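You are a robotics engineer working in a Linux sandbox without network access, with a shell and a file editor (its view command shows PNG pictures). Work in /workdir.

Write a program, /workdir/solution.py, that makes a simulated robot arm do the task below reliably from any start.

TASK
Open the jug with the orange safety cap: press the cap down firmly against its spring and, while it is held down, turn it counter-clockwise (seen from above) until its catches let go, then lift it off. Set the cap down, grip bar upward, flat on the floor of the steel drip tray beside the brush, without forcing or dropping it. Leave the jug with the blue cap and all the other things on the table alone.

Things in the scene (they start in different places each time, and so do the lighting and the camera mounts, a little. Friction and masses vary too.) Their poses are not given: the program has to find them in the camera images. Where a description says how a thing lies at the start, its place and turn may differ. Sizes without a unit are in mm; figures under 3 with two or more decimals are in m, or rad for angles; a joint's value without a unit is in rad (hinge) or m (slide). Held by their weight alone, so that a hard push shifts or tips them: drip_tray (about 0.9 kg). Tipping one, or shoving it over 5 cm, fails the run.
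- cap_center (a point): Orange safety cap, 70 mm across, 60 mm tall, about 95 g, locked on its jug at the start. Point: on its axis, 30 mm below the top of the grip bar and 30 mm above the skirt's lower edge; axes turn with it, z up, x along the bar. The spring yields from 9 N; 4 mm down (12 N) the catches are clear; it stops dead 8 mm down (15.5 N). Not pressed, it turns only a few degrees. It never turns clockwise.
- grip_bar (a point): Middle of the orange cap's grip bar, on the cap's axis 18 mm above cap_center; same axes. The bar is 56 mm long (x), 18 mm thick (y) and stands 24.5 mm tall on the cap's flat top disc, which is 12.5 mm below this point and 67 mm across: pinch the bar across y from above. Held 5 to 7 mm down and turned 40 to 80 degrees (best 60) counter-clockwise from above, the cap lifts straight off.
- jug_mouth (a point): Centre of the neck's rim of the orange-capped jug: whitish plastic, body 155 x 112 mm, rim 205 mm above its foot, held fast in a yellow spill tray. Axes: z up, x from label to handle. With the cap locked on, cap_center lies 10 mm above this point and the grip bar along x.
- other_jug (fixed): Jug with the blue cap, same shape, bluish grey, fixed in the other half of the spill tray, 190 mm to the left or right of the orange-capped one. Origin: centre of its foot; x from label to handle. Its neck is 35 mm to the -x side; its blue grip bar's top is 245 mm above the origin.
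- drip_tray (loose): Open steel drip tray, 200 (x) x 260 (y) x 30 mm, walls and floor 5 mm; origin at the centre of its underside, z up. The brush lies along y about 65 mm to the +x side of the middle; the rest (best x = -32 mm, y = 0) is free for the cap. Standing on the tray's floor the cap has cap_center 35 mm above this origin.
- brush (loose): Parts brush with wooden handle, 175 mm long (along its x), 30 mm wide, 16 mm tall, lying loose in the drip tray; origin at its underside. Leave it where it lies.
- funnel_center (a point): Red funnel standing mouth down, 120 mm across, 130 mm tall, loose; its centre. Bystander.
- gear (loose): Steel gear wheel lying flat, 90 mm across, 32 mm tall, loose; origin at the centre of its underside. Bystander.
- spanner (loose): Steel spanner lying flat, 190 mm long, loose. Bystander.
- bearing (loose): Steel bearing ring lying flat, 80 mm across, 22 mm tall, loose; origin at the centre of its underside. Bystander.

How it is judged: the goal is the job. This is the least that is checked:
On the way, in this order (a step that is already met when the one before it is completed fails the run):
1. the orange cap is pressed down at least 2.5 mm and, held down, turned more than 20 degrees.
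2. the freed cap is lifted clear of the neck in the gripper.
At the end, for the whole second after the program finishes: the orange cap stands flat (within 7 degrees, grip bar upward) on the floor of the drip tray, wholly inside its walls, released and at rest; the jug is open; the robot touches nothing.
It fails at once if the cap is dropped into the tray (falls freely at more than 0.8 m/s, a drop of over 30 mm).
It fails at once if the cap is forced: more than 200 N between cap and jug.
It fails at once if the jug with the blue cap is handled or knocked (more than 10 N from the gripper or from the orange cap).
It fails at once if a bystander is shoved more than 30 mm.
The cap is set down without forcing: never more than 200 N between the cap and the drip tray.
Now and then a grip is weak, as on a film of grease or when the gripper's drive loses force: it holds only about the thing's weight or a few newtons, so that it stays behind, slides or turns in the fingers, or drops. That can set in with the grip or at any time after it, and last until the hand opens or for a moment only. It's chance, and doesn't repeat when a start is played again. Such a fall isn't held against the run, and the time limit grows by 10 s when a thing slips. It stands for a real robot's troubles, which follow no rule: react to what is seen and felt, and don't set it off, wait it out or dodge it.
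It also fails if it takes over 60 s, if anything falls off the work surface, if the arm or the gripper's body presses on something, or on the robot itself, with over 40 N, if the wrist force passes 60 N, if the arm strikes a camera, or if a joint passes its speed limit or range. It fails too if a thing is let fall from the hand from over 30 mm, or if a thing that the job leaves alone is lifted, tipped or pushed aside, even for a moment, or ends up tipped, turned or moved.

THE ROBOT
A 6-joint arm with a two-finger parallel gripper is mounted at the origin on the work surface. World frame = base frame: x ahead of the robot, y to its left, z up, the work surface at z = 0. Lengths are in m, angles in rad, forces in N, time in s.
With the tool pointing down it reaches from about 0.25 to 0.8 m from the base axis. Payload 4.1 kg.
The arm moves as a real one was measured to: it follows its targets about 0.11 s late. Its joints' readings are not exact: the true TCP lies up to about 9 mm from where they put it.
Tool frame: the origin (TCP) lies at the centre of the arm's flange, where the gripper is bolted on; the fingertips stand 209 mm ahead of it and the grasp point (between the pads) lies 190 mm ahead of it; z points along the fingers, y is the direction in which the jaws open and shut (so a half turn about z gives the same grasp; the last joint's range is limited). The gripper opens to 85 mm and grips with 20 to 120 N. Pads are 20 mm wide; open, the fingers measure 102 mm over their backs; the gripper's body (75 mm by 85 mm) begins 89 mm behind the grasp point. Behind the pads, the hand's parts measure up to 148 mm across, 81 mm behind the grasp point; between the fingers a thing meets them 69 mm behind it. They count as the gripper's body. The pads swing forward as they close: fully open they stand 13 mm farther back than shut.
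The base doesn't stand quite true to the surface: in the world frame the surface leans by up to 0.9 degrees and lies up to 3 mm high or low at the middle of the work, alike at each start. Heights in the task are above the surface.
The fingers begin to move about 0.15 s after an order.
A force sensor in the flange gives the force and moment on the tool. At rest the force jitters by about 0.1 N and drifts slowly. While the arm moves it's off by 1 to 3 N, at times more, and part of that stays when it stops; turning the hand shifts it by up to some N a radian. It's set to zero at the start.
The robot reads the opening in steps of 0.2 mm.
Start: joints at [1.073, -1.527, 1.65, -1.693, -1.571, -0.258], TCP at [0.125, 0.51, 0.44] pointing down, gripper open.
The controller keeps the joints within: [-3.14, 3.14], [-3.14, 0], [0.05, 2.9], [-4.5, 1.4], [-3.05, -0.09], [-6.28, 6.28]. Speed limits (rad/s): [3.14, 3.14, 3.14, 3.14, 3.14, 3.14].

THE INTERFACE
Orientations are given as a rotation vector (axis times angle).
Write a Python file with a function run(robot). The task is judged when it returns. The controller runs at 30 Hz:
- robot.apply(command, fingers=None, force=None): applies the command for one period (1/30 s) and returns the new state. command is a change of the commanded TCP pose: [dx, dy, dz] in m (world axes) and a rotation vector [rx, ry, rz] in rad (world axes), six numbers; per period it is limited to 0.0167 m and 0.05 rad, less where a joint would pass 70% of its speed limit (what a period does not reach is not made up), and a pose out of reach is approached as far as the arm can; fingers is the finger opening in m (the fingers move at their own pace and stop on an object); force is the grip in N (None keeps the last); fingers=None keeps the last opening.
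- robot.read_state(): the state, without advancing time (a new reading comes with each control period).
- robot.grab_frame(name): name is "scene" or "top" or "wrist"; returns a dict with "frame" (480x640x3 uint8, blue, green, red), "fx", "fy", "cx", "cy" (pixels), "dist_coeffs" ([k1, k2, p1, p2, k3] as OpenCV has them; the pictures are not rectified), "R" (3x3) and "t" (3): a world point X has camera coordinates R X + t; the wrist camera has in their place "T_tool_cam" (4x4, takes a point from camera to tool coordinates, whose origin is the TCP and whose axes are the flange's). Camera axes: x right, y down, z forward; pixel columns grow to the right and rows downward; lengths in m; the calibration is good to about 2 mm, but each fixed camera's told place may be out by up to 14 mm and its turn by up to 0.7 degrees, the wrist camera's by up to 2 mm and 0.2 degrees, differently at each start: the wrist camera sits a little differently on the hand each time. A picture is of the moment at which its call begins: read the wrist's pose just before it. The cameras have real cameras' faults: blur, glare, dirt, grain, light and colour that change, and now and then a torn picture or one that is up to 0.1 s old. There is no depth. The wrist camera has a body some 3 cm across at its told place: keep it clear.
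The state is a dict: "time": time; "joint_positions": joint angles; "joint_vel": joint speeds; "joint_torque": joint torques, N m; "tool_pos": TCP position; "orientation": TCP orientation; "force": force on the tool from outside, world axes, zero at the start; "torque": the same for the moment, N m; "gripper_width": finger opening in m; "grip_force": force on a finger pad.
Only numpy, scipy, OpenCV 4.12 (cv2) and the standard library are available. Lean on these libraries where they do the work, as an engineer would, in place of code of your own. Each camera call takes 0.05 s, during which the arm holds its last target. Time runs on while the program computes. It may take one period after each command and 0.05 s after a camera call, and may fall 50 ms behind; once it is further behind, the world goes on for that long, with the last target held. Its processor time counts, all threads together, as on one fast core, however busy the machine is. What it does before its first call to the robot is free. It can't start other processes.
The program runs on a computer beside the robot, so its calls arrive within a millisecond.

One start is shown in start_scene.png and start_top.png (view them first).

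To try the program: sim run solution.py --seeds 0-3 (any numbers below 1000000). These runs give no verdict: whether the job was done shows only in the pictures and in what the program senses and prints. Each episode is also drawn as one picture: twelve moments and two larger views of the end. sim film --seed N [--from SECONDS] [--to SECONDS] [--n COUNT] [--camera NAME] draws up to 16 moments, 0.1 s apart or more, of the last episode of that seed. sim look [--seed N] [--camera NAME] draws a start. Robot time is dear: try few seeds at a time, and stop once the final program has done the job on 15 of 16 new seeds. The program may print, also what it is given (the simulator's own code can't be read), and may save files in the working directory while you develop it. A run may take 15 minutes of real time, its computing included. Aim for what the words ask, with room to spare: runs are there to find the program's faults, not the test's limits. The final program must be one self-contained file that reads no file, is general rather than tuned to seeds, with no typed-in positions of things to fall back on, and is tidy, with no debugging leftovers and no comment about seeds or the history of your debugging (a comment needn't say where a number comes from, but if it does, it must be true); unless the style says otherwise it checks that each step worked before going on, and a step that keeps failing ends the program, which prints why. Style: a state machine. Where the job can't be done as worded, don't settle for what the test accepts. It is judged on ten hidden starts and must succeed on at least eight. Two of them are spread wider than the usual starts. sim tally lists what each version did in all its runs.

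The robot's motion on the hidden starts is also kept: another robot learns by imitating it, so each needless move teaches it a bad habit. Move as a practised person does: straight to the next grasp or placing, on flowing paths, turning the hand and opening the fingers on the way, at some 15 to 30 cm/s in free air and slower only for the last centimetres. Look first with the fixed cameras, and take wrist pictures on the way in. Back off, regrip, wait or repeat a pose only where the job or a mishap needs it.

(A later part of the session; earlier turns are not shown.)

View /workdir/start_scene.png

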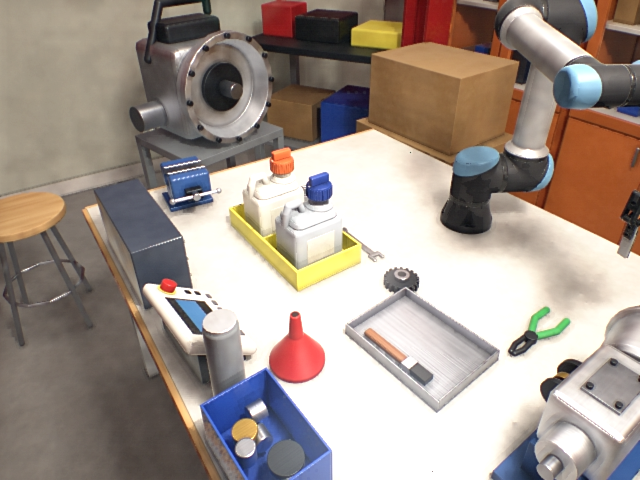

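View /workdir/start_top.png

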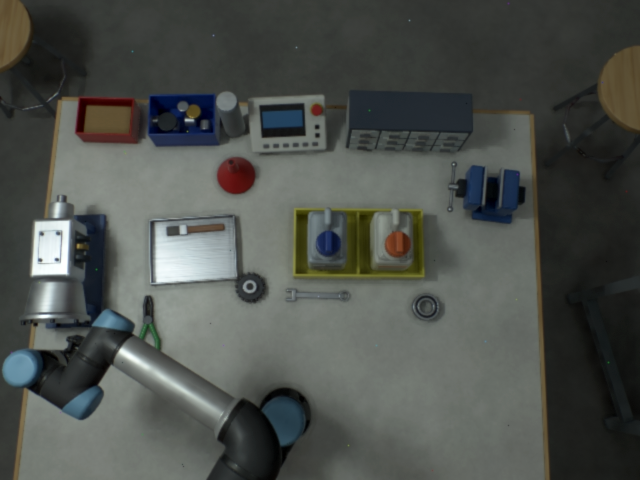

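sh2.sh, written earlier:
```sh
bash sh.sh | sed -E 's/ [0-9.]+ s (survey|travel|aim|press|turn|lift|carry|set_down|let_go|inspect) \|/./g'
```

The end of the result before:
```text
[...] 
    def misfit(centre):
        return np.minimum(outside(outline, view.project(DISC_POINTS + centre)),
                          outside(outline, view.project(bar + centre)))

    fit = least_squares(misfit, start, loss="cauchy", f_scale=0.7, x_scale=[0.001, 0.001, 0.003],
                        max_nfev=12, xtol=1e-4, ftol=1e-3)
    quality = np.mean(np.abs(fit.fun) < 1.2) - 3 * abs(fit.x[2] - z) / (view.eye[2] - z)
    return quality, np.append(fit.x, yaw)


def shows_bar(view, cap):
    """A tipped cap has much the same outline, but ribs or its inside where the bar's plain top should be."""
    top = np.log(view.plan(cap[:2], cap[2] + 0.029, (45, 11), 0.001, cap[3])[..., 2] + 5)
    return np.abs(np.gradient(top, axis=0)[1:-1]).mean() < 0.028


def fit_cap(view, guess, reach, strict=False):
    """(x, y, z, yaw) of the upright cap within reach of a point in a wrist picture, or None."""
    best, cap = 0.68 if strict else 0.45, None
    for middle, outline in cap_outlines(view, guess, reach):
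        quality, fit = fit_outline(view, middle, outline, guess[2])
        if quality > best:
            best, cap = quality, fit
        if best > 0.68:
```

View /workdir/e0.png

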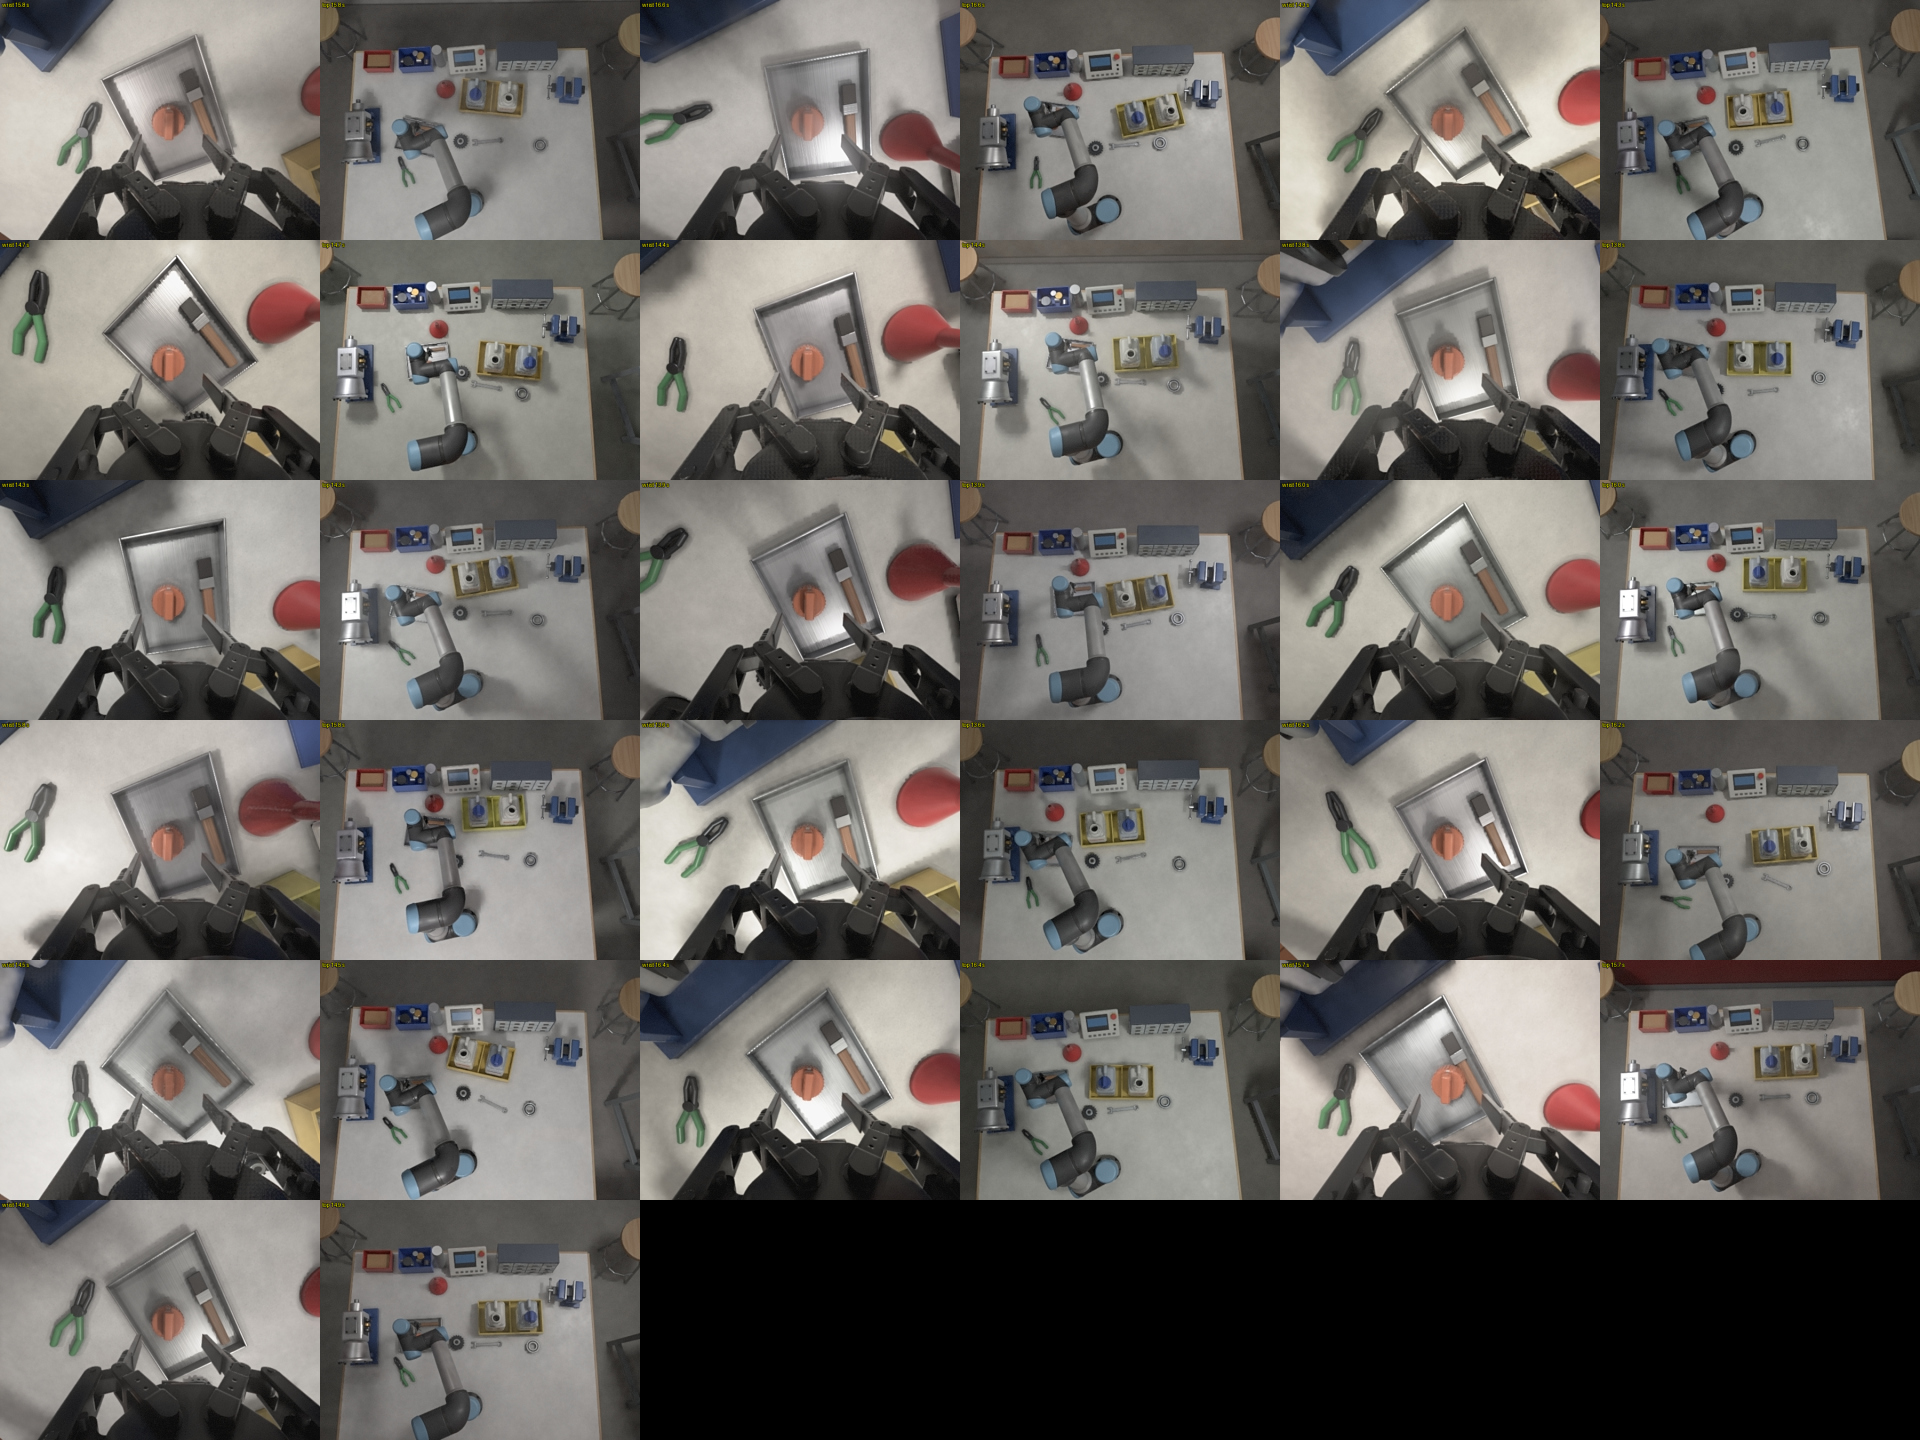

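```bash
cd /workdir && cat solution.py && cat dbg.py
```

```bash
cd /workdir && ls -t data | head -50; ls data | wc -l; cat t24.py; cat edlib.py; cat sh2.sh
```

```text
"""Open the jug with the orange safety cap and stand the cap in the drip tray.

The fixed cameras give first places for cap and tray, the wrist camera refines
them on the way, and the force sensor guards every contact. The class Job is
the state machine. Units are m, rad, N and s.
"""
from collections import Counter, deque

import cv2
import numpy as np
from scipy.optimize import least_squares
from scipy.spatial.transform import Rotation

cv2.setNumThreads(1)

# Heights on the cap are counted from its centre.
CAP_RADIUS = 0.035
CAP_HALF_HEIGHT = 0.030
DISC_HEIGHT = 0.0055
CAP_ON_JUG = 0.223              # centre of a locked cap above the table
CAP_IN_TRAY = 0.035             # centre of the cap standing in the drip tray
JUG_SPACING = 0.190
JUG_HALF = np.array([0.078, 0.056])
JUG_BEHIND_NECK = 0.035
FUNNEL_HEIGHT = 0.130
TRAY_HALF = np.array([0.100, 0.130])
TRAY_RIM = 0.030
TRAY_WALL = 0.005
TRAY_SPOT = np.array([-0.026, 0.0])     # where the cap is put, in the tray's axes
BRUSH_EDGE = 0.050              # the brush's near side along the tray's x

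PERIOD = 1 / 30
SPEED = 0.27
REACH = (0.25, 0.8)
HAND_OPEN = 0.085
HAND_READY = 0.032
GRIP = 60.0
FULL_GRIP = 120.0
SEATED = 0.2085 + DISC_HEIGHT   # TCP above cap centre, fingertips on the disc
TRAVEL_HEIGHT = CAP_ON_JUG + SEATED + 0.09
HOVER = SEATED + 0.045          # TCP above cap centre, fingertips well above the bar
EMPTY_WIDTH = 0.004             # shut this far, the hand holds nothing
ASKEW_WIDTH = 0.0205            # open this far, the pads are not flat on the bar
PRESS_DEPTH = 0.006
TURN = np.radians(60)
MAX_TRIES = 4

# Outline of the open hand and its camera seen from above, x along the hand's yaw.
HAND_CORNERS = np.array([[0.04, 0.075], [0.04, -0.075], [-0.04, 0.075], [-0.04, -0.075], [0, 0.075],
                         [0, -0.075], [-0.045, 0], [0.09, 0], [0.09, 0.03]])
# The held bar's end near the camera, in tool axes, and the slide that shifts it by a pixel.
BAR_END = np.array([0.028, 0.0, 0.196])
SLIDE_PER_PIXEL = 0.003


# ---------------------------------------------------------------- geometry

def turn2(angle):
    c, s = np.cos(angle), np.sin(angle)
    return np.array([[c, -s], [s, c]])


def nearest_half_turn(angle, reference):
    """The angle, give or take half turns, that lies nearest to the reference."""
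    return reference + (angle - reference + np.pi / 2) % np.pi - np.pi / 2


def heading(vector):
    return np.arctan2(vector[1], vector[0])


def ring(radius, z):
    a = np.linspace(0, 2 * np.pi, 36, endpoint=False)
    return np.c_[radius * np.cos(a), radius * np.sin(a), np.full_like(a, z)]


# Convex parts of the cap as their coloured outline appears in a picture.
DISC_POINTS = np.vstack([ring(0.0342, 0.0), ring(0.0333, DISC_HEIGHT)])
BAR_POINTS = np.array([[sx * x, sy * y, z] for sx in (-1, 1) for sy in (-1, 1) for x, y, z in (
    (0.0275, 0.009, DISC_HEIGHT), (0.0275, 0.007, 0.028), (0.0255, 0.009, 0.028), (0.0255, 0.007, 0.030))])


# -------------------------------------------------------------- perception

class View:
    """One picture together with the camera's place in the world."""

    def __init__(self, shot, state):
        self.image = shot["frame"]
        self.K = np.array([[shot["fx"], 0, shot["cx"]], [0, shot["fy"], shot["cy"]], [0, 0, 1.0]])
        self.distortion = np.asarray(shot["dist_coeffs"], float)
        if "T_tool_cam" in shot:
            mount = np.asarray(shot["T_tool_cam"])
            tool = Rotation.from_rotvec(state["orientation"]).as_matrix()
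            self.R = (tool @ mount[:3, :3]).T
            self.eye = state["tool_pos"] + tool @ mount[:3, 3]
        else:
            self.R = np.asarray(shot["R"])
            self.eye = -self.R.T @ shot["t"]

    def project(self, points):
        local = (np.reshape(points, (-1, 3)) - self.eye) @ self.R.T
        pixels, _ = cv2.projectPoints(local, np.zeros(3), np.zeros(3), self.K, self.distortion)
        return pixels.reshape(np.shape(points)[:-1] + (2,))

    def on_plane(self, pixel, z):
        """The point at height z that a pixel looks at."""
        xy = cv2.undistortPoints(np.reshape(pixel, (1, 1, 2)).astype(float), self.K, self.distortion)
        ray = self.R.T @ np.append(xy, 1.0)
        return self.eye + ray * (z - self.eye[2]) / ray[2]

    def plan(self, centre, z, size, step, yaw=0.0):
        """The picture resampled as a map of the plane at height z; columns run along yaw."""
        grid = np.zeros((3, 3))
        grid[:2, :2] = step * turn2(yaw)
        grid[:, 2] = np.append(centre - grid[:2, :2] @ (np.array(size) - 1) / 2, z) - self.eye
        maps = cv2.initUndistortRectifyMap(self.K, self.distortion, None, np.linalg.inv(self.R @ grid),
                                           size, cv2.CV_32FC1)
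        return cv2.remap(self.image, *maps, cv2.INTER_LINEAR).astype(np.float32)


def white(image):
    """Colour of the light, taken from the brighter half of a picture, which is mostly table."""
    pixels = image[::4, ::4].reshape(-1, 3).astype(np.float32)
    pixels = pixels[(pixels.max(1) < 250) & (pixels.min(1) > 3)]
    if len(pixels) < 20:
        return np.ones(3, np.float32)
    pixels = pixels[pixels.sum(1) >= np.median(pixels.sum(1))]
    return np.median(pixels / pixels.mean(1, keepdims=True), axis=0)


def tint(image, hue, width):
    """Saturation of the pixels whose hue (degrees) is near the given one."""
    h, s, v = cv2.split(cv2.cvtColor(image / white(image), cv2.COLOR_BGR2HSV))
    return s * v / (v + 5) * np.clip(2 - np.abs((h - hue + 180) % 360 - 180) / width, 0, 1)


def disc(radius):
    return cv2.getStructuringElement(cv2.MORPH_ELLIPSE, (2 * radius + 1, 2 * radius + 1))


# The map on which things are searched for covers the arm's reach ahead of the base.
MAP_CENTRE = np.array([0.5, 0.0])
MAP_CELLS = 260
MAP_STEP = 0.005
ORANGE, BLUE, YELLOW, WOOD = (18, 11), (228, 15), (52, 14), (20, 12)     # hue and its leeway


def map_point(row, column, yaw=0.0):
    return MAP_CENTRE + turn2(yaw) @ (np.array([column, row]) - (MAP_CELLS - 1) / 2) * MAP_STEP


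def cap_spots(view, z, colour):
    """Map of how much each place at height z looks like a cap-sized spot of one colour."""
    inner, outer = np.pad(disc(6), 5), disc(11) - np.pad(disc(8), 3)
    coloured = tint(view.plan(MAP_CENTRE, z, (MAP_CELLS, MAP_CELLS), MAP_STEP), *colour)
    return np.maximum(cv2.filter2D(coloured, -1, inner / inner.sum() - outer / outer.sum()), 0)


def yellow_around(view, place):
    """How much of the yellow spill tray shows around a jug whose cap is at this place."""
    band = disc(11) - np.pad(disc(6), 5)
    yellow = tint(view.plan(place, 0.06, (61, 61), 0.01), *YELLOW)
    return np.average(yellow[19:-19, 19:-19], weights=band)


def find_jug_caps(top, scene):
    """Places of the orange and the blue cap: coloured spots in the spill tray, a jug's spacing apart."""
    found = []
    for colour in (ORANGE, BLUE):
        above, aside = (cap_spots(view, CAP_ON_JUG, colour) for view in (top, scene))
        score = np.sqrt(above * (cv2.dilate(aside, disc(12)) + 0.1))
        peaks = np.argwhere((above == cv2.dilate(above, disc(6))) & (score > 0.08))
        found.append([(score[i, j], map_point(i, j)) for i, j in peaks])
    pairs = [(a * b * min(yellow_around(top, orange), yellow_around(top, blue)), orange, blue)
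             for a, orange in found[0] for b, blue in found[1]
             if abs(np.linalg.norm(orange - blue) - JUG_SPACING) < 0.02]
    best = max(pairs, key=lambda pair: pair[0], default=[0])
    return best[1:] if best[0] > 0.003 else None


def rectangle_score(grey):
    """Map of how well four edges of the tray's size, square to the map, surround each place."""
    half_x, half_y = np.round(TRAY_HALF / MAP_STEP).astype(int)
    across = np.abs(cv2.Sobel(grey, -1, 1, 0, scale=1 / 8)) - np.abs(cv2.Sobel(grey, -1, 0, 1, scale=1 / 8))
    across = np.clip(across, -0.08, 0.08)
    x = np.maximum(cv2.dilate(cv2.blur(across, (1, 2 * half_y - 3)), np.ones((1, 3))), 0.002)
    y = np.maximum(cv2.dilate(cv2.blur(-across, (2 * half_x - 3, 1)), np.ones((3, 1))), 0.002)
    sides = np.roll(x, half_x, 1) * np.roll(x, -half_x, 1) * np.roll(y, half_y, 0) * np.roll(y, -half_y, 0)
    return np.sqrt(np.sqrt(sides))


def find_tray(main, other, jug_caps):
    """The drip tray's (x, y, yaw) in one fixed camera, backed by the other; the brush marks its +x side."""
    size = (MAP_CELLS, MAP_CELLS)
    greys = [cv2.resize(np.log(view.plan(MAP_CENTRE, 0.025, (2 * MAP_CELLS,) * 2, MAP_STEP / 2).mean(2) + 8),
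                        size, interpolation=cv2.INTER_AREA) for view in (main, other)]
    free = np.zeros(size, np.float32)
    base = np.zeros(2)
    for place, radius, value in [(base, REACH[1], 1), (base, REACH[0], 0), *((cap, 0.14, 0) for cap in jug_caps)]:
        cell = (place - MAP_CENTRE) / MAP_STEP + (MAP_CELLS - 1) / 2
        cv2.circle(free, tuple(cell.astype(int)), int(radius / MAP_STEP), value, -1)
    candidates = []
    for degrees in range(-90, 90, 4):
        turn = cv2.getRotationMatrix2D(((MAP_CELLS - 1) / 2,) * 2, degrees, 1)
        seen, backed = (rectangle_score(cv2.warpAffine(grey, turn, size, borderMode=cv2.BORDER_REPLICATE))
                        for grey in greys)
        score = seen * (1 + 10 * cv2.dilate(backed, np.ones((25, 25)))) * cv2.warpAffine(free, turn, size)
        _, peak, _, (column, row) = cv2.minMaxLoc(score)
        candidates.append((peak, map_point(row, column, np.radians(degrees)), np.radians(degrees)))
    peak, place, yaw = max(candidates, key=lambda candidate: candidate[0])
    wood = sum(tint(view.plan(place, 0.015, (100, 100), 0.004, yaw), *WOOD)[25:75, 25:75] for view in (main, other))
    behind, ahead = wood[:, 2:20].sum(), wood[:, -20:-2].sum()
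    if peak < 0.05 or abs(ahead - behind) < 10:
        return None
    return np.append(place, yaw if ahead > behind else yaw + np.pi)


def tray_in_sight(view, pose):
    """Whether the wrist camera sees the whole tray, clear of the fingers."""
    corners = (TRAY_HALF * [[1, 1], [1, -1], [-1, -1], [-1, 1]]) @ turn2(pose[2]).T + pose[:2]
    u, v = view.project(np.c_[corners, np.full(4, TRAY_RIM)]).T
    return u.min() > 0 and u.max() < 640 and v.min() > -10 and v.max() < 290


def fit_tray(view, pose):
    """Refine the tray's pose on its outline in a wrist picture; None if the outline is faint."""
    step, reach = 0.002, 26
    half = np.round(TRAY_HALF / step).astype(int)
    size = tuple(2 * (half + reach + 4) + 1)
    best, fit = 0.15, None
    for yaw in pose[2] + np.radians([-3, 0, 3]):
        foot, rim = (np.log(cv2.GaussianBlur(view.plan(pose[:2], z, size, step, yaw), (0, 0), 0.8).sum(2) + 15)
                     for z in (0.0, TRAY_RIM))
        eye = turn2(-yaw) @ (view.eye[:2] - pose[:2])
        shift, strength = np.zeros(2), 1.0
        for axis in (0, 1):
            def edges(grey, at):
                strip = (grey.T if axis == 0 else grey)[:, reach + 14:-reach - 14]
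                profile = np.abs(np.clip(2 * np.gradient(strip, axis=0), -0.3, 0.3).mean(1))
                middle = len(profile) // 2 + at
                return profile[middle - reach:middle + reach + 1]

            both = 1.0
            for side in (-1, 1):
                outline = foot if side * eye[axis] > TRAY_HALF[axis] else rim
                match = edges(outline, side * half[axis]) + 0.4 * edges(rim, side * (half[axis] - 2))
                both = both * np.convolve(match, np.ones(3) / 3, "same")
            shift[axis] = (both.argmax() - reach) * step
            strength *= both.max() ** 0.25
        if strength > best:
            best, fit = strength, np.append(pose[:2] + turn2(yaw) @ shift, yaw)
    return fit


def cap_outlines(view, guess, reach):
    """Readings (middle, outline), in pixels, of the orange patch within reach of a point, the likeliest first."""
    scale = view.K[0, 0] / ((guess - view.eye) @ view.R[2])
    pixel, margin = view.project(guess), (0.05 + reach) * scale
    low = np.maximum(pixel - margin, 0).astype(int)
    high = np.minimum(pixel + margin, view.image.shape[1::-1]).astype(int)
    if (high - low).min() < max(margin, 10):
        return
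    patch = view.image[low[1]:high[1], low[0]:high[0]] / white(view.image)
    b, g, r = cv2.split(cv2.resize(cv2.GaussianBlur(patch, (0, 0), 0.6), None, fx=2, fy=2))
    # Orange against grey, yellow and purple alike; a white highlight leaves this measure as it is.
    orange, light = r - g - 0.5 * np.abs(g - b), r + g + b
    window = (int(0.08 * scale) + 1,) * 2
    within = cv2.circle(np.zeros(r.shape, np.uint8), tuple((2 * (pixel - low)).astype(int)),
                        int(2 * reach * scale), 1, -1)
    core = cv2.minMaxLoc(cv2.blur(orange, window), within)[3]
    # Dividing by the light evens out shadows; the added floor keeps dark things with a red cast out.
    orange /= light + cv2.blur(light, window)[core[::-1]] + 3
    level = cv2.blur(orange, window)[core[::-1]]
    if level < 0.02:
        return
    radius = int(2 * CAP_RADIUS * scale)
    filled = cv2.filter2D(np.clip(orange / level, 0, 0.7), -1, disc(radius), borderType=cv2.BORDER_CONSTANT)
    middle = np.array(cv2.minMaxLoc(filled)[3])
    near = cv2.circle(np.zeros(r.shape, np.uint8), tuple(middle), int(1.6 * radius), 1, -1)

    def in_picture(points):
        return (points + 0.5) / 2 - 0.5 + low

    def outline_of(mask):
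        mask = cv2.morphologyEx(mask * near, cv2.MORPH_OPEN, disc(max(int(0.006 * scale), 1)))
        # The bar's shadow may cut a slot into the patch or split it.
        _, pieces = cv2.connectedComponents(cv2.dilate(mask, np.ones((int(0.024 * scale) + 1,) * 2)))
        points = cv2.findNonZero(mask * (pieces == pieces[core[::-1]]))
        return [] if points is None else [(in_picture(middle), in_picture(outermost(points[:, 0], middle)))]

    yield from outline_of(orange > 0.34 * level)
    grown = grow_patch(view.image[low[1]:high[1], low[0]:high[0]], orange[::2, ::2] > 0.5 * level,
                       middle / 2, radius / 2)
    yield from outline_of(cv2.resize(grown, None, fx=2, fy=2) > 0.5)
    yield from outline_of(orange > 0.2 * level)
    yield from outline_of(orange > 0.5 * level)


def grow_patch(image, sure, middle, radius):
    """The cap's pixels by colours learnt from this very picture, for light that no fixed rule copes with."""
    distance = np.hypot(*(np.indices(sure.shape)[::-1] - middle[:, None, None]))
    labels = np.select([sure & (distance < 0.9 * radius), distance < 1.05 * radius, distance < 1.4 * radius],
                       [cv2.GC_FGD, cv2.GC_PR_FGD, cv2.GC_PR_BGD], cv2.GC_BGD).astype(np.uint8)
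    if labels.all() or not (labels == cv2.GC_FGD).any():
        return sure.astype(np.float32)
    cv2.grabCut(np.ascontiguousarray(image), labels, None, None, None, 2, cv2.GC_INIT_WITH_MASK)
    return np.isin(labels, (cv2.GC_FGD, cv2.GC_PR_FGD)).astype(np.float32)


def outermost(points, middle, sectors=120):
    """The point farthest from the middle in each sector."""
< truncated lines 313-637 >
...locked[2] + SEATED + 0.06
        obstacle = TRAY_RIM if np.linalg.norm(way) < 0.13 else FUNNEL_HEIGHT
        return obstacle + CAP_HALF_HEIGHT + SEATED + 0.05

    # Actions shared by the states.

    def glance_at_tray(self, enough):
        """Take wrist pictures of the tray in passing, until there are enough."""
        arm = self.arm
        if len(self.tray_fits) >= enough or arm.time < self.next_glance:
            return
        if tray_in_sight(View(self.wrist_camera, arm.state), self.rough_tray):
            fit = fit_tray(arm.look("wrist"), self.rough_tray)
            self.next_glance = arm.time + 0.25
            if fit is not None:
                self.tray_fits.append(fit)

    def creep_down(self, highest, lowest, speed, threshold):
        """Let the descent run on slowly to a touch expected between two heights; returns its height or None.

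        Higher up the arm is fast and the reading rough, so only a hard knock stops it there.
        """
        arm = self.arm
        duration = max(arm.goal[2] - lowest, 0) / speed + 0.3
        arm.move(duration, z=lowest, delay=max(arm.time_left - 0.3, 0), ramp=0.3)
        self.unloaded = arm.steady_load()
        for _ in arm.run():
            if self.push > (threshold if arm.position[2] < highest else 10):
                return arm.position[2]
            if self.hand_is_empty:
                break
            if self.push < threshold / 3:
                self.unloaded = arm.steady_load()
        return None

    def close_hand(self):
        """Close on the bar, giving way sideways; tells whether the bar is held."""
        arm = self.arm
        arm.fingers, arm.grip = 0.0, GRIP
        widths = deque([1.0], maxlen=3)
        for _ in arm.run(1.0):
            arm.give_way(self.unloaded)
            widths.append(arm.width)
            if arm.width < ASKEW_WIDTH and np.ptp(widths) < 0.0007 and arm.time_left <= 0:
                break
        return EMPTY_WIDTH < arm.width < ASKEW_WIDTH

    # The states of the usual course.

    def survey(self):
        """Find both caps and the drip tray with the fixed cameras."""
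        top, scene = self.arm.look("top"), self.arm.look("scene")
        caps = find_jug_caps(top, scene)
        if caps is None:
            return self.retry("the jugs' caps were not found", self.survey)
        self.rough_tray = find_tray(top, scene, caps)
        self.tray_from_top = self.rough_tray is not None
        if not self.tray_from_top:
            self.rough_tray = find_tray(scene, top, caps)
        if self.rough_tray is None:
            return self.retry("the drip tray was not found", self.survey)
        self.wrist_camera = self.arm.robot.grab_frame("wrist")
        orange, self.blue_cap = caps
        yaw = nearest_half_turn(heading(orange - self.blue_cap) + np.pi / 2, heading(orange))
        self.cap = np.array([*orange, CAP_ON_JUG, yaw])
        return self.travel

    def travel(self):
        """Swing over to the cap, above the jugs, with wrist pictures of tray and cap on the way."""
        arm = self.arm
        duration = travel_time(np.linalg.norm(self.cap[:2] - arm.goal[:2]))
        arm.move(max(duration, abs(self.cap[3] - arm.goal[3]) + 0.6), xy=self.cap[:2], yaw=self.cap[3])
        arm.move(1.2, z=TRAVEL_HEIGHT)
        for _ in arm.run(arm.time_left - 0.75):
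            self.glance_at_tray(5)
        arm.move(1.5, z=self.cap[2] + HOVER)
        view = arm.look("wrist")
        middle, _ = next(cap_outlines(view, self.cap[:3], 0.045), (None, None))
        if middle is not None:
            seen = view.on_plane(middle, self.cap[2])[:2]
            if np.linalg.norm(seen - self.cap[:2]) < 0.06:
                arm.move(0.6, xy=seen)
        arm.finish(arm.time_left - 0.9)
        return self.aim

    def aim(self):
        """Sink towards the cap while wrist pictures line the hand up with its bar."""
        arm = self.arm
        hover = arm.goal[2]
        rough, fits = self.cap.copy(), []
        for _ in range(14):
            view = arm.look("wrist")
            fit = fit_cap(view, self.cap[:3], 0.02 if fits else 0.045, strict=self.fallen)
            if fit is not None:
                fit[3] = nearest_half_turn(fit[3], rough[3])
            if fit is not None and abs(fit[3] - rough[3]) < 0.3 and (not self.fallen or shows_bar(view, fit)):
                fits.append(fit)
                self.cap = np.median(fits[-3:], axis=0)
                arm.move(0.5, xy=self.cap[:2], yaw=self.cap[3])
                offset = arm.position - [*self.cap[:2], hover]
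                if (len(fits) >= 3 and np.linalg.norm(offset[:2]) < 0.005 and offset[2] < 0.02
                        and np.all(np.abs(fit - self.cap) < [0.002, 0.002, 0.006, 0.05])):
                    break
            arm.finish(3 * PERIOD)
        else:
            return self.look_again()
        if self.locked is None:
            self.locked = self.cap.copy()
            camera_error = self.cap[:2] - rough[:2]
            self.blue_cap += camera_error
            if self.tray_from_top:
                self.rough_tray[:2] += camera_error
        if self.freed and self.cap_is_placed:
            arm.finish()
            return None
        arm.fingers = HAND_READY
        return self.pinch if self.freed else self.press

    def press(self):
        """Seat the fingertips on the disc, pinch the bar and push the cap down on its spring."""
        arm = self.arm
        expected = self.cap[2] + SEATED
        arm.move(0.9, z=expected + 0.006)
        touch = self.creep_down(expected + 0.014, expected - 0.016, 0.02, 5.0)
        if touch is None or touch > expected + 0.014:
            arm.stop_at_height(arm.position[2])
            return self.retry("the fingertips did not land on the cap's disc", self.let_go)
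        arm.halt()
        # A cap that is partly turned rests lower, so the depth counts from the highest touch.
        self.seat = max(self.seat, touch)
        arm.move(0.35, z=self.seat - PRESS_DEPTH, ramp=0.1)
        if not self.close_hand():
            return self.retry("the fingers did not close on the bar", self.let_go)
        if self.push < 8:
            self.seat = 0.0
            return self.retry("the spring did not push back", self.let_go)
        if self.push > 19:      # against the dead stop
            arm.move(0.2, z=arm.position[2] + 0.001)
        return self.turn

    def turn(self):
        """Turn the pressed cap counter-clockwise; the pads stay flat on the bar only if it follows."""
        arm = self.arm
        turned = nearest_half_turn(self.cap[3] - self.locked[3], TURN / 2)
        angle = max(TURN - turned, 0.1)
        arm.move(max(angle, 0.3) + 0.35, yaw=self.cap[3] + angle, ramp=0.35)
        for _ in arm.run():
            arm.give_way(self.unloaded)
            twist = arm.readings[-1][5] - self.unloaded[5]
            if abs(twist) > 0.9 or not EMPTY_WIDTH < arm.width < ASKEW_WIDTH:
                arm.halt(0.1)
                self.cap[3] = arm.goal[3]
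                if self.grip_is_weak and not self.hand_is_empty:
                    return self.retry("the grip has weakened", self.regrip)
                return self.retry("the cap did not turn with the hand", self.let_go)
        self.cap[2:] = self.seat - SEATED, arm.goal[3]
        self.freed = True
        return self.lift

    def lift(self):
        """Draw the cap straight up, gently at first, and see that it comes along."""
        arm = self.arm
        self.fallen = False
        self.held_picture = arm.look("wrist").image
        start, height = arm.goal[2], self.carry_height()
        clear = min(height - 0.02, self.locked[2] + SEATED + 0.023)
        arm.move(0.6, z=start + 0.012)
        arm.move(max(1.1, travel_time(height - start)), z=height, delay=0.3)
        seen = False
        for _ in arm.run():
            arm.give_way(self.unloaded)
            risen = arm.position[2] - self.cap[2] - SEATED
            if self.push < -18:
                arm.stop_at_height(arm.position[2] - 0.002)
                self.freed = False
                return self.retry("the cap is still caught", self.let_go)
            if self.hand_is_empty:
                arm.halt(0.2)
                return self.retry("the cap stayed behind", self.let_go)
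            if self.grip_is_weak and risen < 0.008:
                arm.halt(0.1)
                arm.move(0.1 + 25 * abs(arm.goal[2] - start), z=start)
                return self.retry("the grip has weakened", self.regrip)
            if self.grip_is_weak:
                arm.halt(0.15)
                return self.retry("the grip has weakened", self.put_back)
            if risen > 0.012 and not seen:
                seen = True
                if self.slide() > 0.008 and self.slide() > 0.011:
                    arm.halt(0.15)
                    return self.retry("the cap slides in the fingers", self.put_back)
            if arm.position[2] > clear:
                break
        return self.carry

    def carry(self):
        """Bring the cap over the free part of the tray and down towards its floor."""
        arm = self.arm
        duration = travel_time(np.linalg.norm(self.spot - arm.goal[:2]))
        arm.move(duration, xy=self.spot)
        low = CAP_IN_TRAY + SEATED + 0.027
        arm.move(travel_time(arm.goal[2] - low), z=low, delay=max(duration - 0.7, 0.4))
        for _ in arm.run(arm.time_left - 0.25):
            if self.hand_is_empty:
                arm.halt(0.4)
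                self.fallen = True
                return self.retry("the cap slipped out of the hand", self.search)
            if self.grip_is_weak:
                arm.grip = FULL_GRIP
            self.glance_at_tray(3)
        return self.set_down

    def set_down(self):
        """Lower the cap until the floor is felt, slowly over the whole height by which it may have slid."""
        arm = self.arm
        floor = CAP_IN_TRAY + SEATED
        if arm.goal[2] > floor + 0.008:
            arm.move((arm.goal[2] - floor - 0.008) / 0.024 + 0.3, xy=self.spot, z=floor + 0.008, ramp=0.3)
        touch = self.creep_down(floor + 0.04, floor - 0.02, 0.013, 4.0)
        self.cap = np.array([*arm.goal[:2], CAP_IN_TRAY, arm.goal[3]])
        if self.hand_is_empty:
            arm.halt(0.2)
            self.fallen = True
            return self.retry("the cap slipped out of the hand", self.let_go)
        if touch is None:
            raise GiveUp("the tray's floor was not felt")
        arm.stop_at_height(touch - 0.0004)
        arm.finish(5 * PERIOD)
        if self.push < 1.5:
            return self.retry("the cap does not rest on anything yet", self.set_down)
        if touch > floor + 0.04:
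            raise GiveUp("something is in the way above the tray")
        return self.let_go

    def let_go(self):
        """Open the hand and rise to where the wrist camera sees the whole cap."""
        arm = self.arm
        arm.fingers = HAND_OPEN
        arm.move(0.9, z=max(arm.goal[2], self.cap[2] + SEATED + 0.07), delay=0.25)
        arm.finish()
        return self.inspect

    def inspect(self):
        """See where the cap stands and choose what is left to do."""
        arm = self.arm
        for _ in range(4):
            fit = fit_cap(arm.look("wrist"), self.cap[:3], 0.04)
            if fit is not None:
                break
            arm.finish(3 * PERIOD)
        else:
            return self.look_again()
        self.cap = np.append(fit[:3], nearest_half_turn(fit[3], arm.goal[3]))
        if self.freed and not self.fallen and self.cap_is_placed:
            return None
        if self.freed and self.cap[2] < self.locked[2] - 0.06:
            yaws = [yaw for yaw in (self.cap[3], self.cap[3] - np.copysign(np.pi, self.cap[3])) if self.hand_fits(yaw)]
            if not yaws:
                raise GiveUp("the fallen cap lies too near a jug to be picked up")
            self.cap[3] = yaws[0]
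        arm.move(0.6 + abs(self.cap[3] - arm.goal[3]), xy=self.cap[:2], yaw=self.cap[3])
        hover = self.cap[2] + HOVER
        arm.move(travel_time(arm.goal[2] - hover), z=hover, delay=arm.time_left - 0.6)
        arm.finish(arm.time_left - 0.6)
        return self.aim

    # The states that mend a slip.

    def regrip(self):
        """Open the fingers where they are and take a new hold."""
        arm = self.arm
        arm.finish()
        arm.fingers = HAND_READY
        arm.finish(0.3)
        if not self.close_hand():
            return self.retry("the fingers did not close on the bar", self.let_go)
        return self.lift if self.freed else self.turn

    def put_back(self):
        """Lower a cap that hangs loosely in the fingers until it rests where it was taken from."""
        arm = self.arm
        seat = self.cap[2] + SEATED
        arm.finish(0.25)
        if not self.hand_is_empty:
            arm.move(0.5, z=min(arm.goal[2], seat + 0.028))
            self.creep_down(seat + 0.04, seat - 0.005, 0.018, 4.0)
            arm.stop_at_height(arm.position[2])
        return self.let_go

    def search(self):
        """Rise, find the fallen cap with all cameras and move over it."""
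        arm = self.arm
        arm.fingers = HAND_OPEN
        arm.move(max(travel_time(TRAVEL_HEIGHT - arm.goal[2]), 0.9), z=TRAVEL_HEIGHT)
        arm.finish()
        place = find_loose_cap([arm.look(camera) for camera in ("wrist", "top", "scene")])
        if place is None:
            return self.retry("the fallen cap was not found", self.search)
        if not REACH[0] < np.linalg.norm(place[:2]) < REACH[1]:
            raise GiveUp("the fallen cap is out of reach")
        self.cap[:3] = place
        arm.move(travel_time(np.linalg.norm(place[:2] - arm.goal[:2])), xy=place[:2])
        arm.finish()
        return self.inspect

    def pinch(self):
        """Take the freed cap by its bar without pressing it."""
        arm = self.arm
        seat = self.cap[2] + SEATED
        arm.move(0.9, z=seat + 0.008)
        touch = self.creep_down(seat + 0.014, seat + 0.003, 0.013, 4.0)
        if touch is not None:
            arm.stop_at_height(touch + 0.002)
        if not self.close_hand():
            return self.retry("the fingers did not close on the bar", self.let_go)
        return self.lift


def run(robot):
    Job(robot).run()

import pickle,time as _t
np.set_printoptions(precision=4,suppress=True,linewidth=160)
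_run=run
class _R:
    def __init__(s,r): s.r=r; s.log=[]; s.pics=[]
    def read_state(s): return s.r.read_state()
    def apply(s,c,f=None,g=None):
        st=s.r.apply(c,f,g); s.log.append((st,c,f)); return st
    def grab_frame(s,n):
        st=s.r.read_state(); f=s.r.grab_frame(n); s.pics.append((n,f,st)); return f
def run(robot):
    r=_R(robot)
    try: _run(r)
    finally:
        for n in('wrist','top','scene'): r.grab_frame(n)
        name='/workdir/data/r_%d.pkl'%(_t.time_ns()//10**6%10**9); print(name)
        pickle.dump(dict(log=r.log,pics=r.pics[:45]+r.pics[45:][-3:]),open(name,'wb'))
```

```text
r_218188019.pkl
r_218174758.pkl
r_217916992.pkl
r_217914935.pkl
r_217914450.pkl
r_217840720.pkl
r_217818888.pkl
r_217797195.pkl
r_217673392.pkl
r_217488958.pkl
r_217488541.pkl
r_217428783.pkl
r_217399145.pkl
r_217398842.pkl
r_217258512.pkl
r_217245491.pkl
r_217245466.pkl
r_217243164.pkl
r_217212548.pkl
r_217212254.pkl
r_217209745.pkl
r_217208472.pkl
r_216939363.pkl
r_216869569.pkl
r_216854775.pkl
r_216851615.pkl
r_216851490.pkl
r_216823564.pkl
r_216821034.pkl
r_216817819.pkl
r_216789330.pkl
r_216788791.pkl
r_216786181.pkl
r_216785212.pkl
r_216645806.pkl
r_216640180.pkl
r_216602117.pkl
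r_216577646.pkl
r_216333532.pkl
r_216229422.pkl
r_216202171.pkl
r_216198632.pkl
r_216194219.pkl
r_216164329.pkl
r_216156555.pkl
r_216156199.pkl
r_216122317.pkl
r_216116762.pkl
r_216116703.pkl
r_216116088.pkl
82
exec(open('t21.py').read().split("d=pickle.load(open('data/r_218188019")[0])
import cv2
from solution import *
rng=np.random.default_rng(0)
def spoil(shot):
    im=shot['frame'].astype(np.float32); m=np.percentile(im,70)
    im=im*rng.uniform(.85,1.18,3)*(rng.uniform(35,215)/m)
    y,x=np.indices(im.shape[:2]); c=rng.uniform([220,140],[440,340]); veil=np.exp(-((x-c[0])**2+(y-c[1])**2)/2/rng.uniform(40,150)**2)[...,None]*rng.choice([0,0,.2,.4])
    im=im*(1-veil)+veil*np.percentile(im,85)*1.2+rng.normal(0,2,im.shape)
    return dict(shot,frame=np.clip(cv2.GaussianBlur(im,(0,0),rng.uniform(.3,1)),0,255).astype(np.uint8))
E=[];miss=0
for f,p,t,kind in DATA:
    a=fit_cap(View(p[1],p[2]),t,.04); b=fit_cap(View(spoil(p[1]),p[2]),t,.04)
    if b is None: miss+=1
    else: E.append(np.abs(np.r_[b[:3]-a[:3],nearest_half_turn(b[3]-a[3],0)])*[1e3,1e3,1e3,57])
print('miss',miss,np.percentile(E,[50,95,100],axis=0).round(1))
seen=set();bad=n=0
for f in sorted(glob.glob('data/r_*')):
    d=pickle.load(open(f,'rb')); a,b=[View(p[1],p[2]) for p in d['pics'][:2]]
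    if a.eye.tobytes() in seen: continue
    seen.add(a.eye.tobytes()); c=find_jug_caps(a,b); t=find_tray(a,b,c)
    for k in range(2):
        n+=1; A,B=[View(spoil(p[1]),p[2]) for p in d['pics'][:2]]; C=find_jug_caps(A,B); T=find_tray(A,B,c)
        if C is None or np.abs(np.array(C)-c).max()>.012: print(f,'caps',C,c)
        if T is None or np.abs(T-t)[:2].max()>.015 or abs(T[2]-t[2])>.1: print(f,'tray',T,t)
print(n)
s=open('solution.py').read()
def rep(a,b):
    global s
    assert s.count(a)==1,(s.count(a),a); s=s.replace(a,b)
def between(a,b,new):
    global s
    i=s.index(a); j=s.index(b,i); s=s[:i]+new+s[j:]
def save(): open('solution.py','w').write(s)
bash sh.sh | sed -E 's/ [0-9.]+ s (survey|travel|aim|press|turn|lift|carry|set_down|let_go|inspect) \|/./g'
```

```bash
cd /workdir && sed -n 310,640p solution.py
```

```bash
cd /workdir && cp solution.py v21.py; cat solution.py dbg.py > dev.py; sim run dev.py --seeds 314 | tail -30
```

```text

def outermost(points, middle, sectors=120):
    """The point farthest from the middle in each sector."""
    spokes = points - middle
    sector = np.floor(heading(spokes.T) * sectors / (2 * np.pi))
    order = np.argsort(-np.hypot(*spokes.T))
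    return points[order[np.unique(sector[order], return_index=True)[1]]]


def slide_in_hand(before, after, pixel):
    """How far the held cap has slid down between two wrist pictures, from the shift of its bar's end."""
    u, v = np.round(pixel).astype(int)

    def edges(image):
        patch = cv2.GaussianBlur(image[v - 24:v + 18, u - 14:u + 15].astype(np.float32), (0, 0), 0.7)
        return np.abs(np.gradient(np.log(patch.sum(2) + 15), axis=0))

    match = cv2.matchTemplate(edges(after), edges(before)[10:-3, 2:-2], cv2.TM_CCOEFF_NORMED)
    return abs(cv2.minMaxLoc(match)[3][1] - 10) * SLIDE_PER_PIXEL


def find_loose_cap(views):
    """Where a fallen cap lies: the place and height at which most cameras see an orange spot."""
    best, place = 0.45, None
    for z in np.arange(0.03, 0.25, 0.025):
        spots = [cap_spots(view, z, ORANGE) for view in views]
        score = sum(spot + cv2.dilate(spot, disc(4)) for spot in spots) * (1 - z / 2)
        _, peak, _, (column, row) = cv2.minMaxLoc(score)
        if peak > best:
            best, place = peak, np.append(map_point(row, column), z)
    return place


def bar_heading(view, centre):
    """Direction of the grip bar: the one along which its two long edges show best."""
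    grey = np.log(view.plan(centre[:2], centre[2] + 0.029, (81, 81), 0.001).sum(2) + 10)

    def score(degrees):
        turned = cv2.warpAffine(grey, cv2.getRotationMatrix2D((40, 40), float(degrees), 1), (81, 81))
        edges = np.abs(np.clip(np.gradient(turned[:, 18:63], axis=0), -0.06, 0.06).mean(1))
        return edges[26:37].max() + edges[44:55].max() + 0.5 * np.linalg.norm(edges[26:55])

    near = max(range(-90, 90, 3), key=score) + np.arange(-4, 5)
    scores = np.array([score(degrees) for degrees in near])
    return np.radians(np.average(near, weights=np.maximum(scores - scores.mean(), 1e-9)))


def outside(pixels, corners):
    """Signed distance of pixels from the convex hull of some corners."""
    hull = corners[cv2.convexHull(corners.astype(np.float32), returnPoints=False)[:, 0]]
    sides = np.roll(hull, -1, 0) - hull
    normals = sides[:, ::-1] * [1, -1] / np.linalg.norm(sides, axis=1, keepdims=True)
    return (pixels @ normals.T - (normals * hull).sum(1)).max(1)


def fit_outline(view, middle, outline, z):
    """How well an upright cap near height z fits this outline (1 at best), and its (x, y, z, yaw)."""
    start = view.on_plane(middle, z + 0.003) - [0, 0, 0.003]
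    yaw = bar_heading(view, start)
    # The skirt is seen at a grazing angle and loses its colour, so its side is left out.
    foot = view.project(start - [0, 0, CAP_HALF_HEIGHT]) - view.project(start)
    spokes = outline - middle
    outline = outline[spokes @ foot < 0.35 * np.linalg.norm(foot) * np.linalg.norm(spokes, axis=1)]
    if len(outline) < 30:
        return 0.0, None
    bar = Rotation.from_euler("z", yaw).apply(BAR_POINTS)

    def misfit(centre):
        return np.minimum(outside(outline, view.project(DISC_POINTS + centre)),
                          outside(outline, view.project(bar + centre)))

    fit = least_squares(misfit, start, loss="cauchy", f_scale=0.7, x_scale=[0.001, 0.001, 0.003],
                        max_nfev=12, xtol=1e-4, ftol=1e-3)
    quality = np.mean(np.abs(fit.fun) < 1.2) - 3 * abs(fit.x[2] - z) / (view.eye[2] - z)
    return quality, np.append(fit.x, yaw)


def shows_bar(view, cap):
    """A tipped cap has much the same outline, but ribs or its inside where the bar's plain top should be."""
    top = np.log(view.plan(cap[:2], cap[2] + 0.029, (45, 11), 0.001, cap[3])[..., 2] + 5)
    return np.abs(np.gradient(top, axis=0)[1:-1]).mean() < 0.028


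def fit_cap(view, guess, reach, strict=False):
    """(x, y, z, yaw) of the upright cap within reach of a point in a wrist picture, or None."""
    best, cap = 0.68 if strict else 0.45, None
    for middle, outline in cap_outlines(view, guess, reach):
        quality, fit = fit_outline(view, middle, outline, guess[2])
        if quality > best:
            best, cap = quality, fit
        if best > 0.68:
            break
    return cap


# ------------------------------------------------------------------ motion

def eased(duration, ramp):
    """Progress over time of a stroke with smooth ramps and a steady middle."""
    ramp = min(ramp, duration / 2)

    def covered(t):
        t = max(t, 0.0)
        run = (t - ramp / np.pi * np.sin(np.pi * t / ramp)) / 2 if t < ramp else t - ramp / 2
        return run / (duration - ramp)

    return lambda t: covered(t) if t < duration / 2 else 1 - covered(duration - t)


class Arm:
    """Drives the downward-pointing hand's (x, y, z, yaw) as a sum of overlapping strokes."""

    def __init__(self, robot):
        self.robot = robot
        self.state = robot.read_state()
        self.sent_position = np.array(self.state["tool_pos"])
        self.sent_rotation = Rotation.from_rotvec(self.state["orientation"])
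        self.origin = np.append(self.sent_position, heading(self.sent_rotation.apply([1, 0, 0])))
        self.strokes = []
        self.fingers = HAND_OPEN
        self.grip = GRIP
        self.readings = deque([np.zeros(6)], maxlen=10)

    @property
    def time(self):
        return self.robot.read_state()["time"]

    @property
    def position(self):
        return self.state["tool_pos"]

    @property
    def width(self):
        return self.state["gripper_width"]

    @property
    def goal(self):
        return self.target(np.inf)

    @property
    def time_left(self):
        return max([end for _, _, end, _ in self.strokes], default=0.0) - self.time

    def target(self, time):
        return self.origin + sum(shift * progress(min(time, end) - start)
                                 for shift, start, end, progress in self.strokes)

    def move(self, duration, xy=None, z=None, yaw=None, delay=0.0, ramp=0.6):
        """Add a stroke that brings the goal to the coordinates given."""
        goal = self.goal
        shift = np.zeros(4)
        for index, value in ((slice(0, 2), xy), (2, z), (3, yaw)):
            if value is not None:
                shift[index] = value - goal[index]
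        start = self.time + delay
        self.strokes.append((shift, start, start + duration, eased(duration, ramp)))

    def halt(self, duration=0.0):
        """Drop all strokes and brake over the given time."""
        now = self.time
        here = self.target(now)
        velocity = (here - self.target(now - PERIOD)) / PERIOD
        self.origin, self.strokes = here, []
        if duration:
            self.strokes.append((velocity * duration / 2, now, now + duration,
                                 lambda t: 1 - (1 - t / duration) ** 2))

    def stop_at_height(self, z):
        """Stop at once and take back what the lagging arm has yet to travel beyond z."""
        self.halt()
        self.origin[2] = z

    def step(self, lead=0.0):
        target = self.target(self.time + PERIOD + lead)
        shift = target[:3] - self.sent_position
        turn = (Rotation.from_euler("xz", [np.pi, target[3]]) * self.sent_rotation.inv()).as_rotvec()
        shift *= 0.015 / max(np.linalg.norm(shift), 0.015)
        turn *= 0.048 / max(np.linalg.norm(turn), 0.048)
        self.sent_position += shift
        self.sent_rotation = Rotation.from_rotvec(turn) * self.sent_rotation
        self.state = self.robot.apply(np.r_[shift, turn], self.fingers, self.grip)
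        self.readings.append(np.r_[self.state["force"], self.state["torque"]])

    def run(self, duration=None):
        """Step for a time, or until the strokes are done, yielding after each period."""
        end = None if duration is None else self.time + duration
        while (self.time_left if end is None else end - self.time) > 1e-6:
            self.step()
            yield

    def finish(self, duration=None):
        for _ in self.run(duration):
            pass

    def steady_load(self):
        """Force and moment over the last third of a second."""
        return np.median(self.readings, axis=0)

    def give_way(self, unloaded):
        """Yield sideways. The moment tells a side load, as the force reading drifts with the hand's turn."""
        moment = (self.readings[-1] - unloaded)[3:5]
        size = np.linalg.norm(moment)
        if size > 0.4:
            self.origin[:2] += np.array([-moment[1], moment[0]]) / size * min(size - 0.4, 8) * 0.0009 * PERIOD

    def look(self, camera):
        """Take a picture. The target stands still meanwhile, so a moving arm is first led ahead."""
        if self.time_left > 0:
            self.step(lead=0.025)
        state = self.robot.read_state()
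        return View(self.robot.grab_frame(camera), state)


def travel_time(distance):
    return max(distance / SPEED + 0.6, 0.8)


# ----------------------------------------------------------- state machine

class GiveUp(Exception):
    pass


class Job:
    """Each state is a method that does one step, checks it and returns the next state.

    Usual course: survey, travel, aim, press, turn, lift, carry, set_down, let_go, inspect.
    After a slip: regrip, put_back, search and pinch lead back into it.
    """

    def __init__(self, robot):
        self.arm = Arm(robot)
        self.failures = Counter()
        self.wrist_camera = None    # a wrist shot, kept for its calibration
        self.cap = None             # (x, y, z, yaw) of the cap when last known
        self.locked = None          # the same while it was locked on, from the wrist camera
        self.blue_cap = None
        self.freed = False
        self.fallen = False
        self.held_picture = None
        self.seat = 0.0             # TCP height with the fingertips on the unpressed cap
        self.rough_tray = None
        self.tray_from_top = False
        self.tray_fits = []
        self.next_glance = 0.0
        self.unloaded = np.zeros(6)

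    def run(self):
        state = self.survey
        try:
            while state is not None:
                print(f"{self.arm.time:5.1f} s  {state.__name__}")
                state = state()
            print("Done: the cap stands in the drip tray.")
        except GiveUp as reason:
            self.arm.halt(0.3)
            self.arm.finish()
            print(f"Gave up: {reason}.")

    def retry(self, reason, state, tries=MAX_TRIES):
        print(f"         {reason}")
        self.failures[reason] += 1
        if self.failures[reason] >= tries:
            raise GiveUp(f"{reason}, {tries} times")
        return state

    def look_again(self):
        """A cap that has fallen and tipped over cannot be taken by its bar, so it gets one more look only."""
        return self.retry("the cap is not seen standing upright", self.search, 2 if self.fallen else MAX_TRIES)

    # What is known and felt.

    @property
    def tray(self):
        return np.median(self.tray_fits, axis=0) if len(self.tray_fits) >= 3 else self.rough_tray

    @property
    def spot(self):
        return self.tray[:2] + turn2(self.tray[2]) @ TRAY_SPOT

    @property
    def hand_is_empty(self):
        return self.arm.width < EMPTY_WIDTH

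    @property
    def grip_is_weak(self):
        return self.arm.state["grip_force"] < 0.7 * GRIP

    @property
    def push(self):
        """Upward force on the hand."""
        return self.arm.readings[-1][2] - self.unloaded[2]

    @property
    def cap_is_placed(self):
        local = turn2(-self.tray[2]) @ (self.cap[:2] - self.tray[:2])
        return (np.all(np.abs(local) < TRAY_HALF - TRAY_WALL - CAP_RADIUS - 0.003)
                and local[0] < BRUSH_EDGE - CAP_RADIUS and self.cap[2] < CAP_IN_TRAY + 0.02)

    def slide(self):
        """How far the cap has slid in the fingers since it was taken."""
        view = self.arm.look("wrist")
        hand = Rotation.from_rotvec(self.arm.state["orientation"])
        pixel = view.project(self.arm.position + hand.apply(BAR_END))
        return slide_in_hand(self.held_picture, view.image, pixel)

    def hand_fits(self, yaw):
        """Whether the hand, turned to yaw, keeps off both jugs when it is down at the cap."""
        corners = HAND_CORNERS @ turn2(yaw).T + self.cap[:2]
        for neck in (self.locked[:2], self.blue_cap):
            local = (corners - neck) @ turn2(self.locked[3]) - [JUG_BEHIND_NECK, 0]
            if np.all(np.abs(local) < JUG_HALF + 0.01, axis=1).any():
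                return False
        return True

    def carry_height(self):
        """TCP height at which the cap clears what stands on its straight way to the tray."""
        start = self.arm.goal[:2]
        way = self.spot - start

        def passes(place):
            along = np.clip((place - start) @ way / max(way @ way, 1e-6), 0, 1)
            return np.linalg.norm(start + along * way - place) < 0.16

        if passes(self.blue_cap):
            return self.locked[2] + SEATED + 0.095
        if passes(self.locked[:2]):
            return self.locked[2] + SEATED + 0.06
        obstacle = TRAY_RIM if np.linalg.norm(way) < 0.13 else FUNNEL_HEIGHT
        return obstacle + CAP_HALF_HEIGHT + SEATED + 0.05
```

```text
seed 314: ran (15.84 s, 0.14 s of it while the program computed)
  peaks (forces smoothed over 0.04 s; joint_speed as a share of its limit): {'wrist_N': 12.71, 'joint_speed': 0.32}
  printed:
      0.0 s  survey
      0.3 s  travel
      4.2 s  aim
      4.7 s  press
      6.2 s  turn
      7.6 s  lift
      8.4 s  carry
     12.2 s  set_down
     13.2 s  let_go
     14.3 s  inspect
    Done: the cap stands in the drip tray.
    /workdir/data/r_219396798.pkl
seed 314 drawn, picture: /workdir/pics/film_127_314.png
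1 run
```

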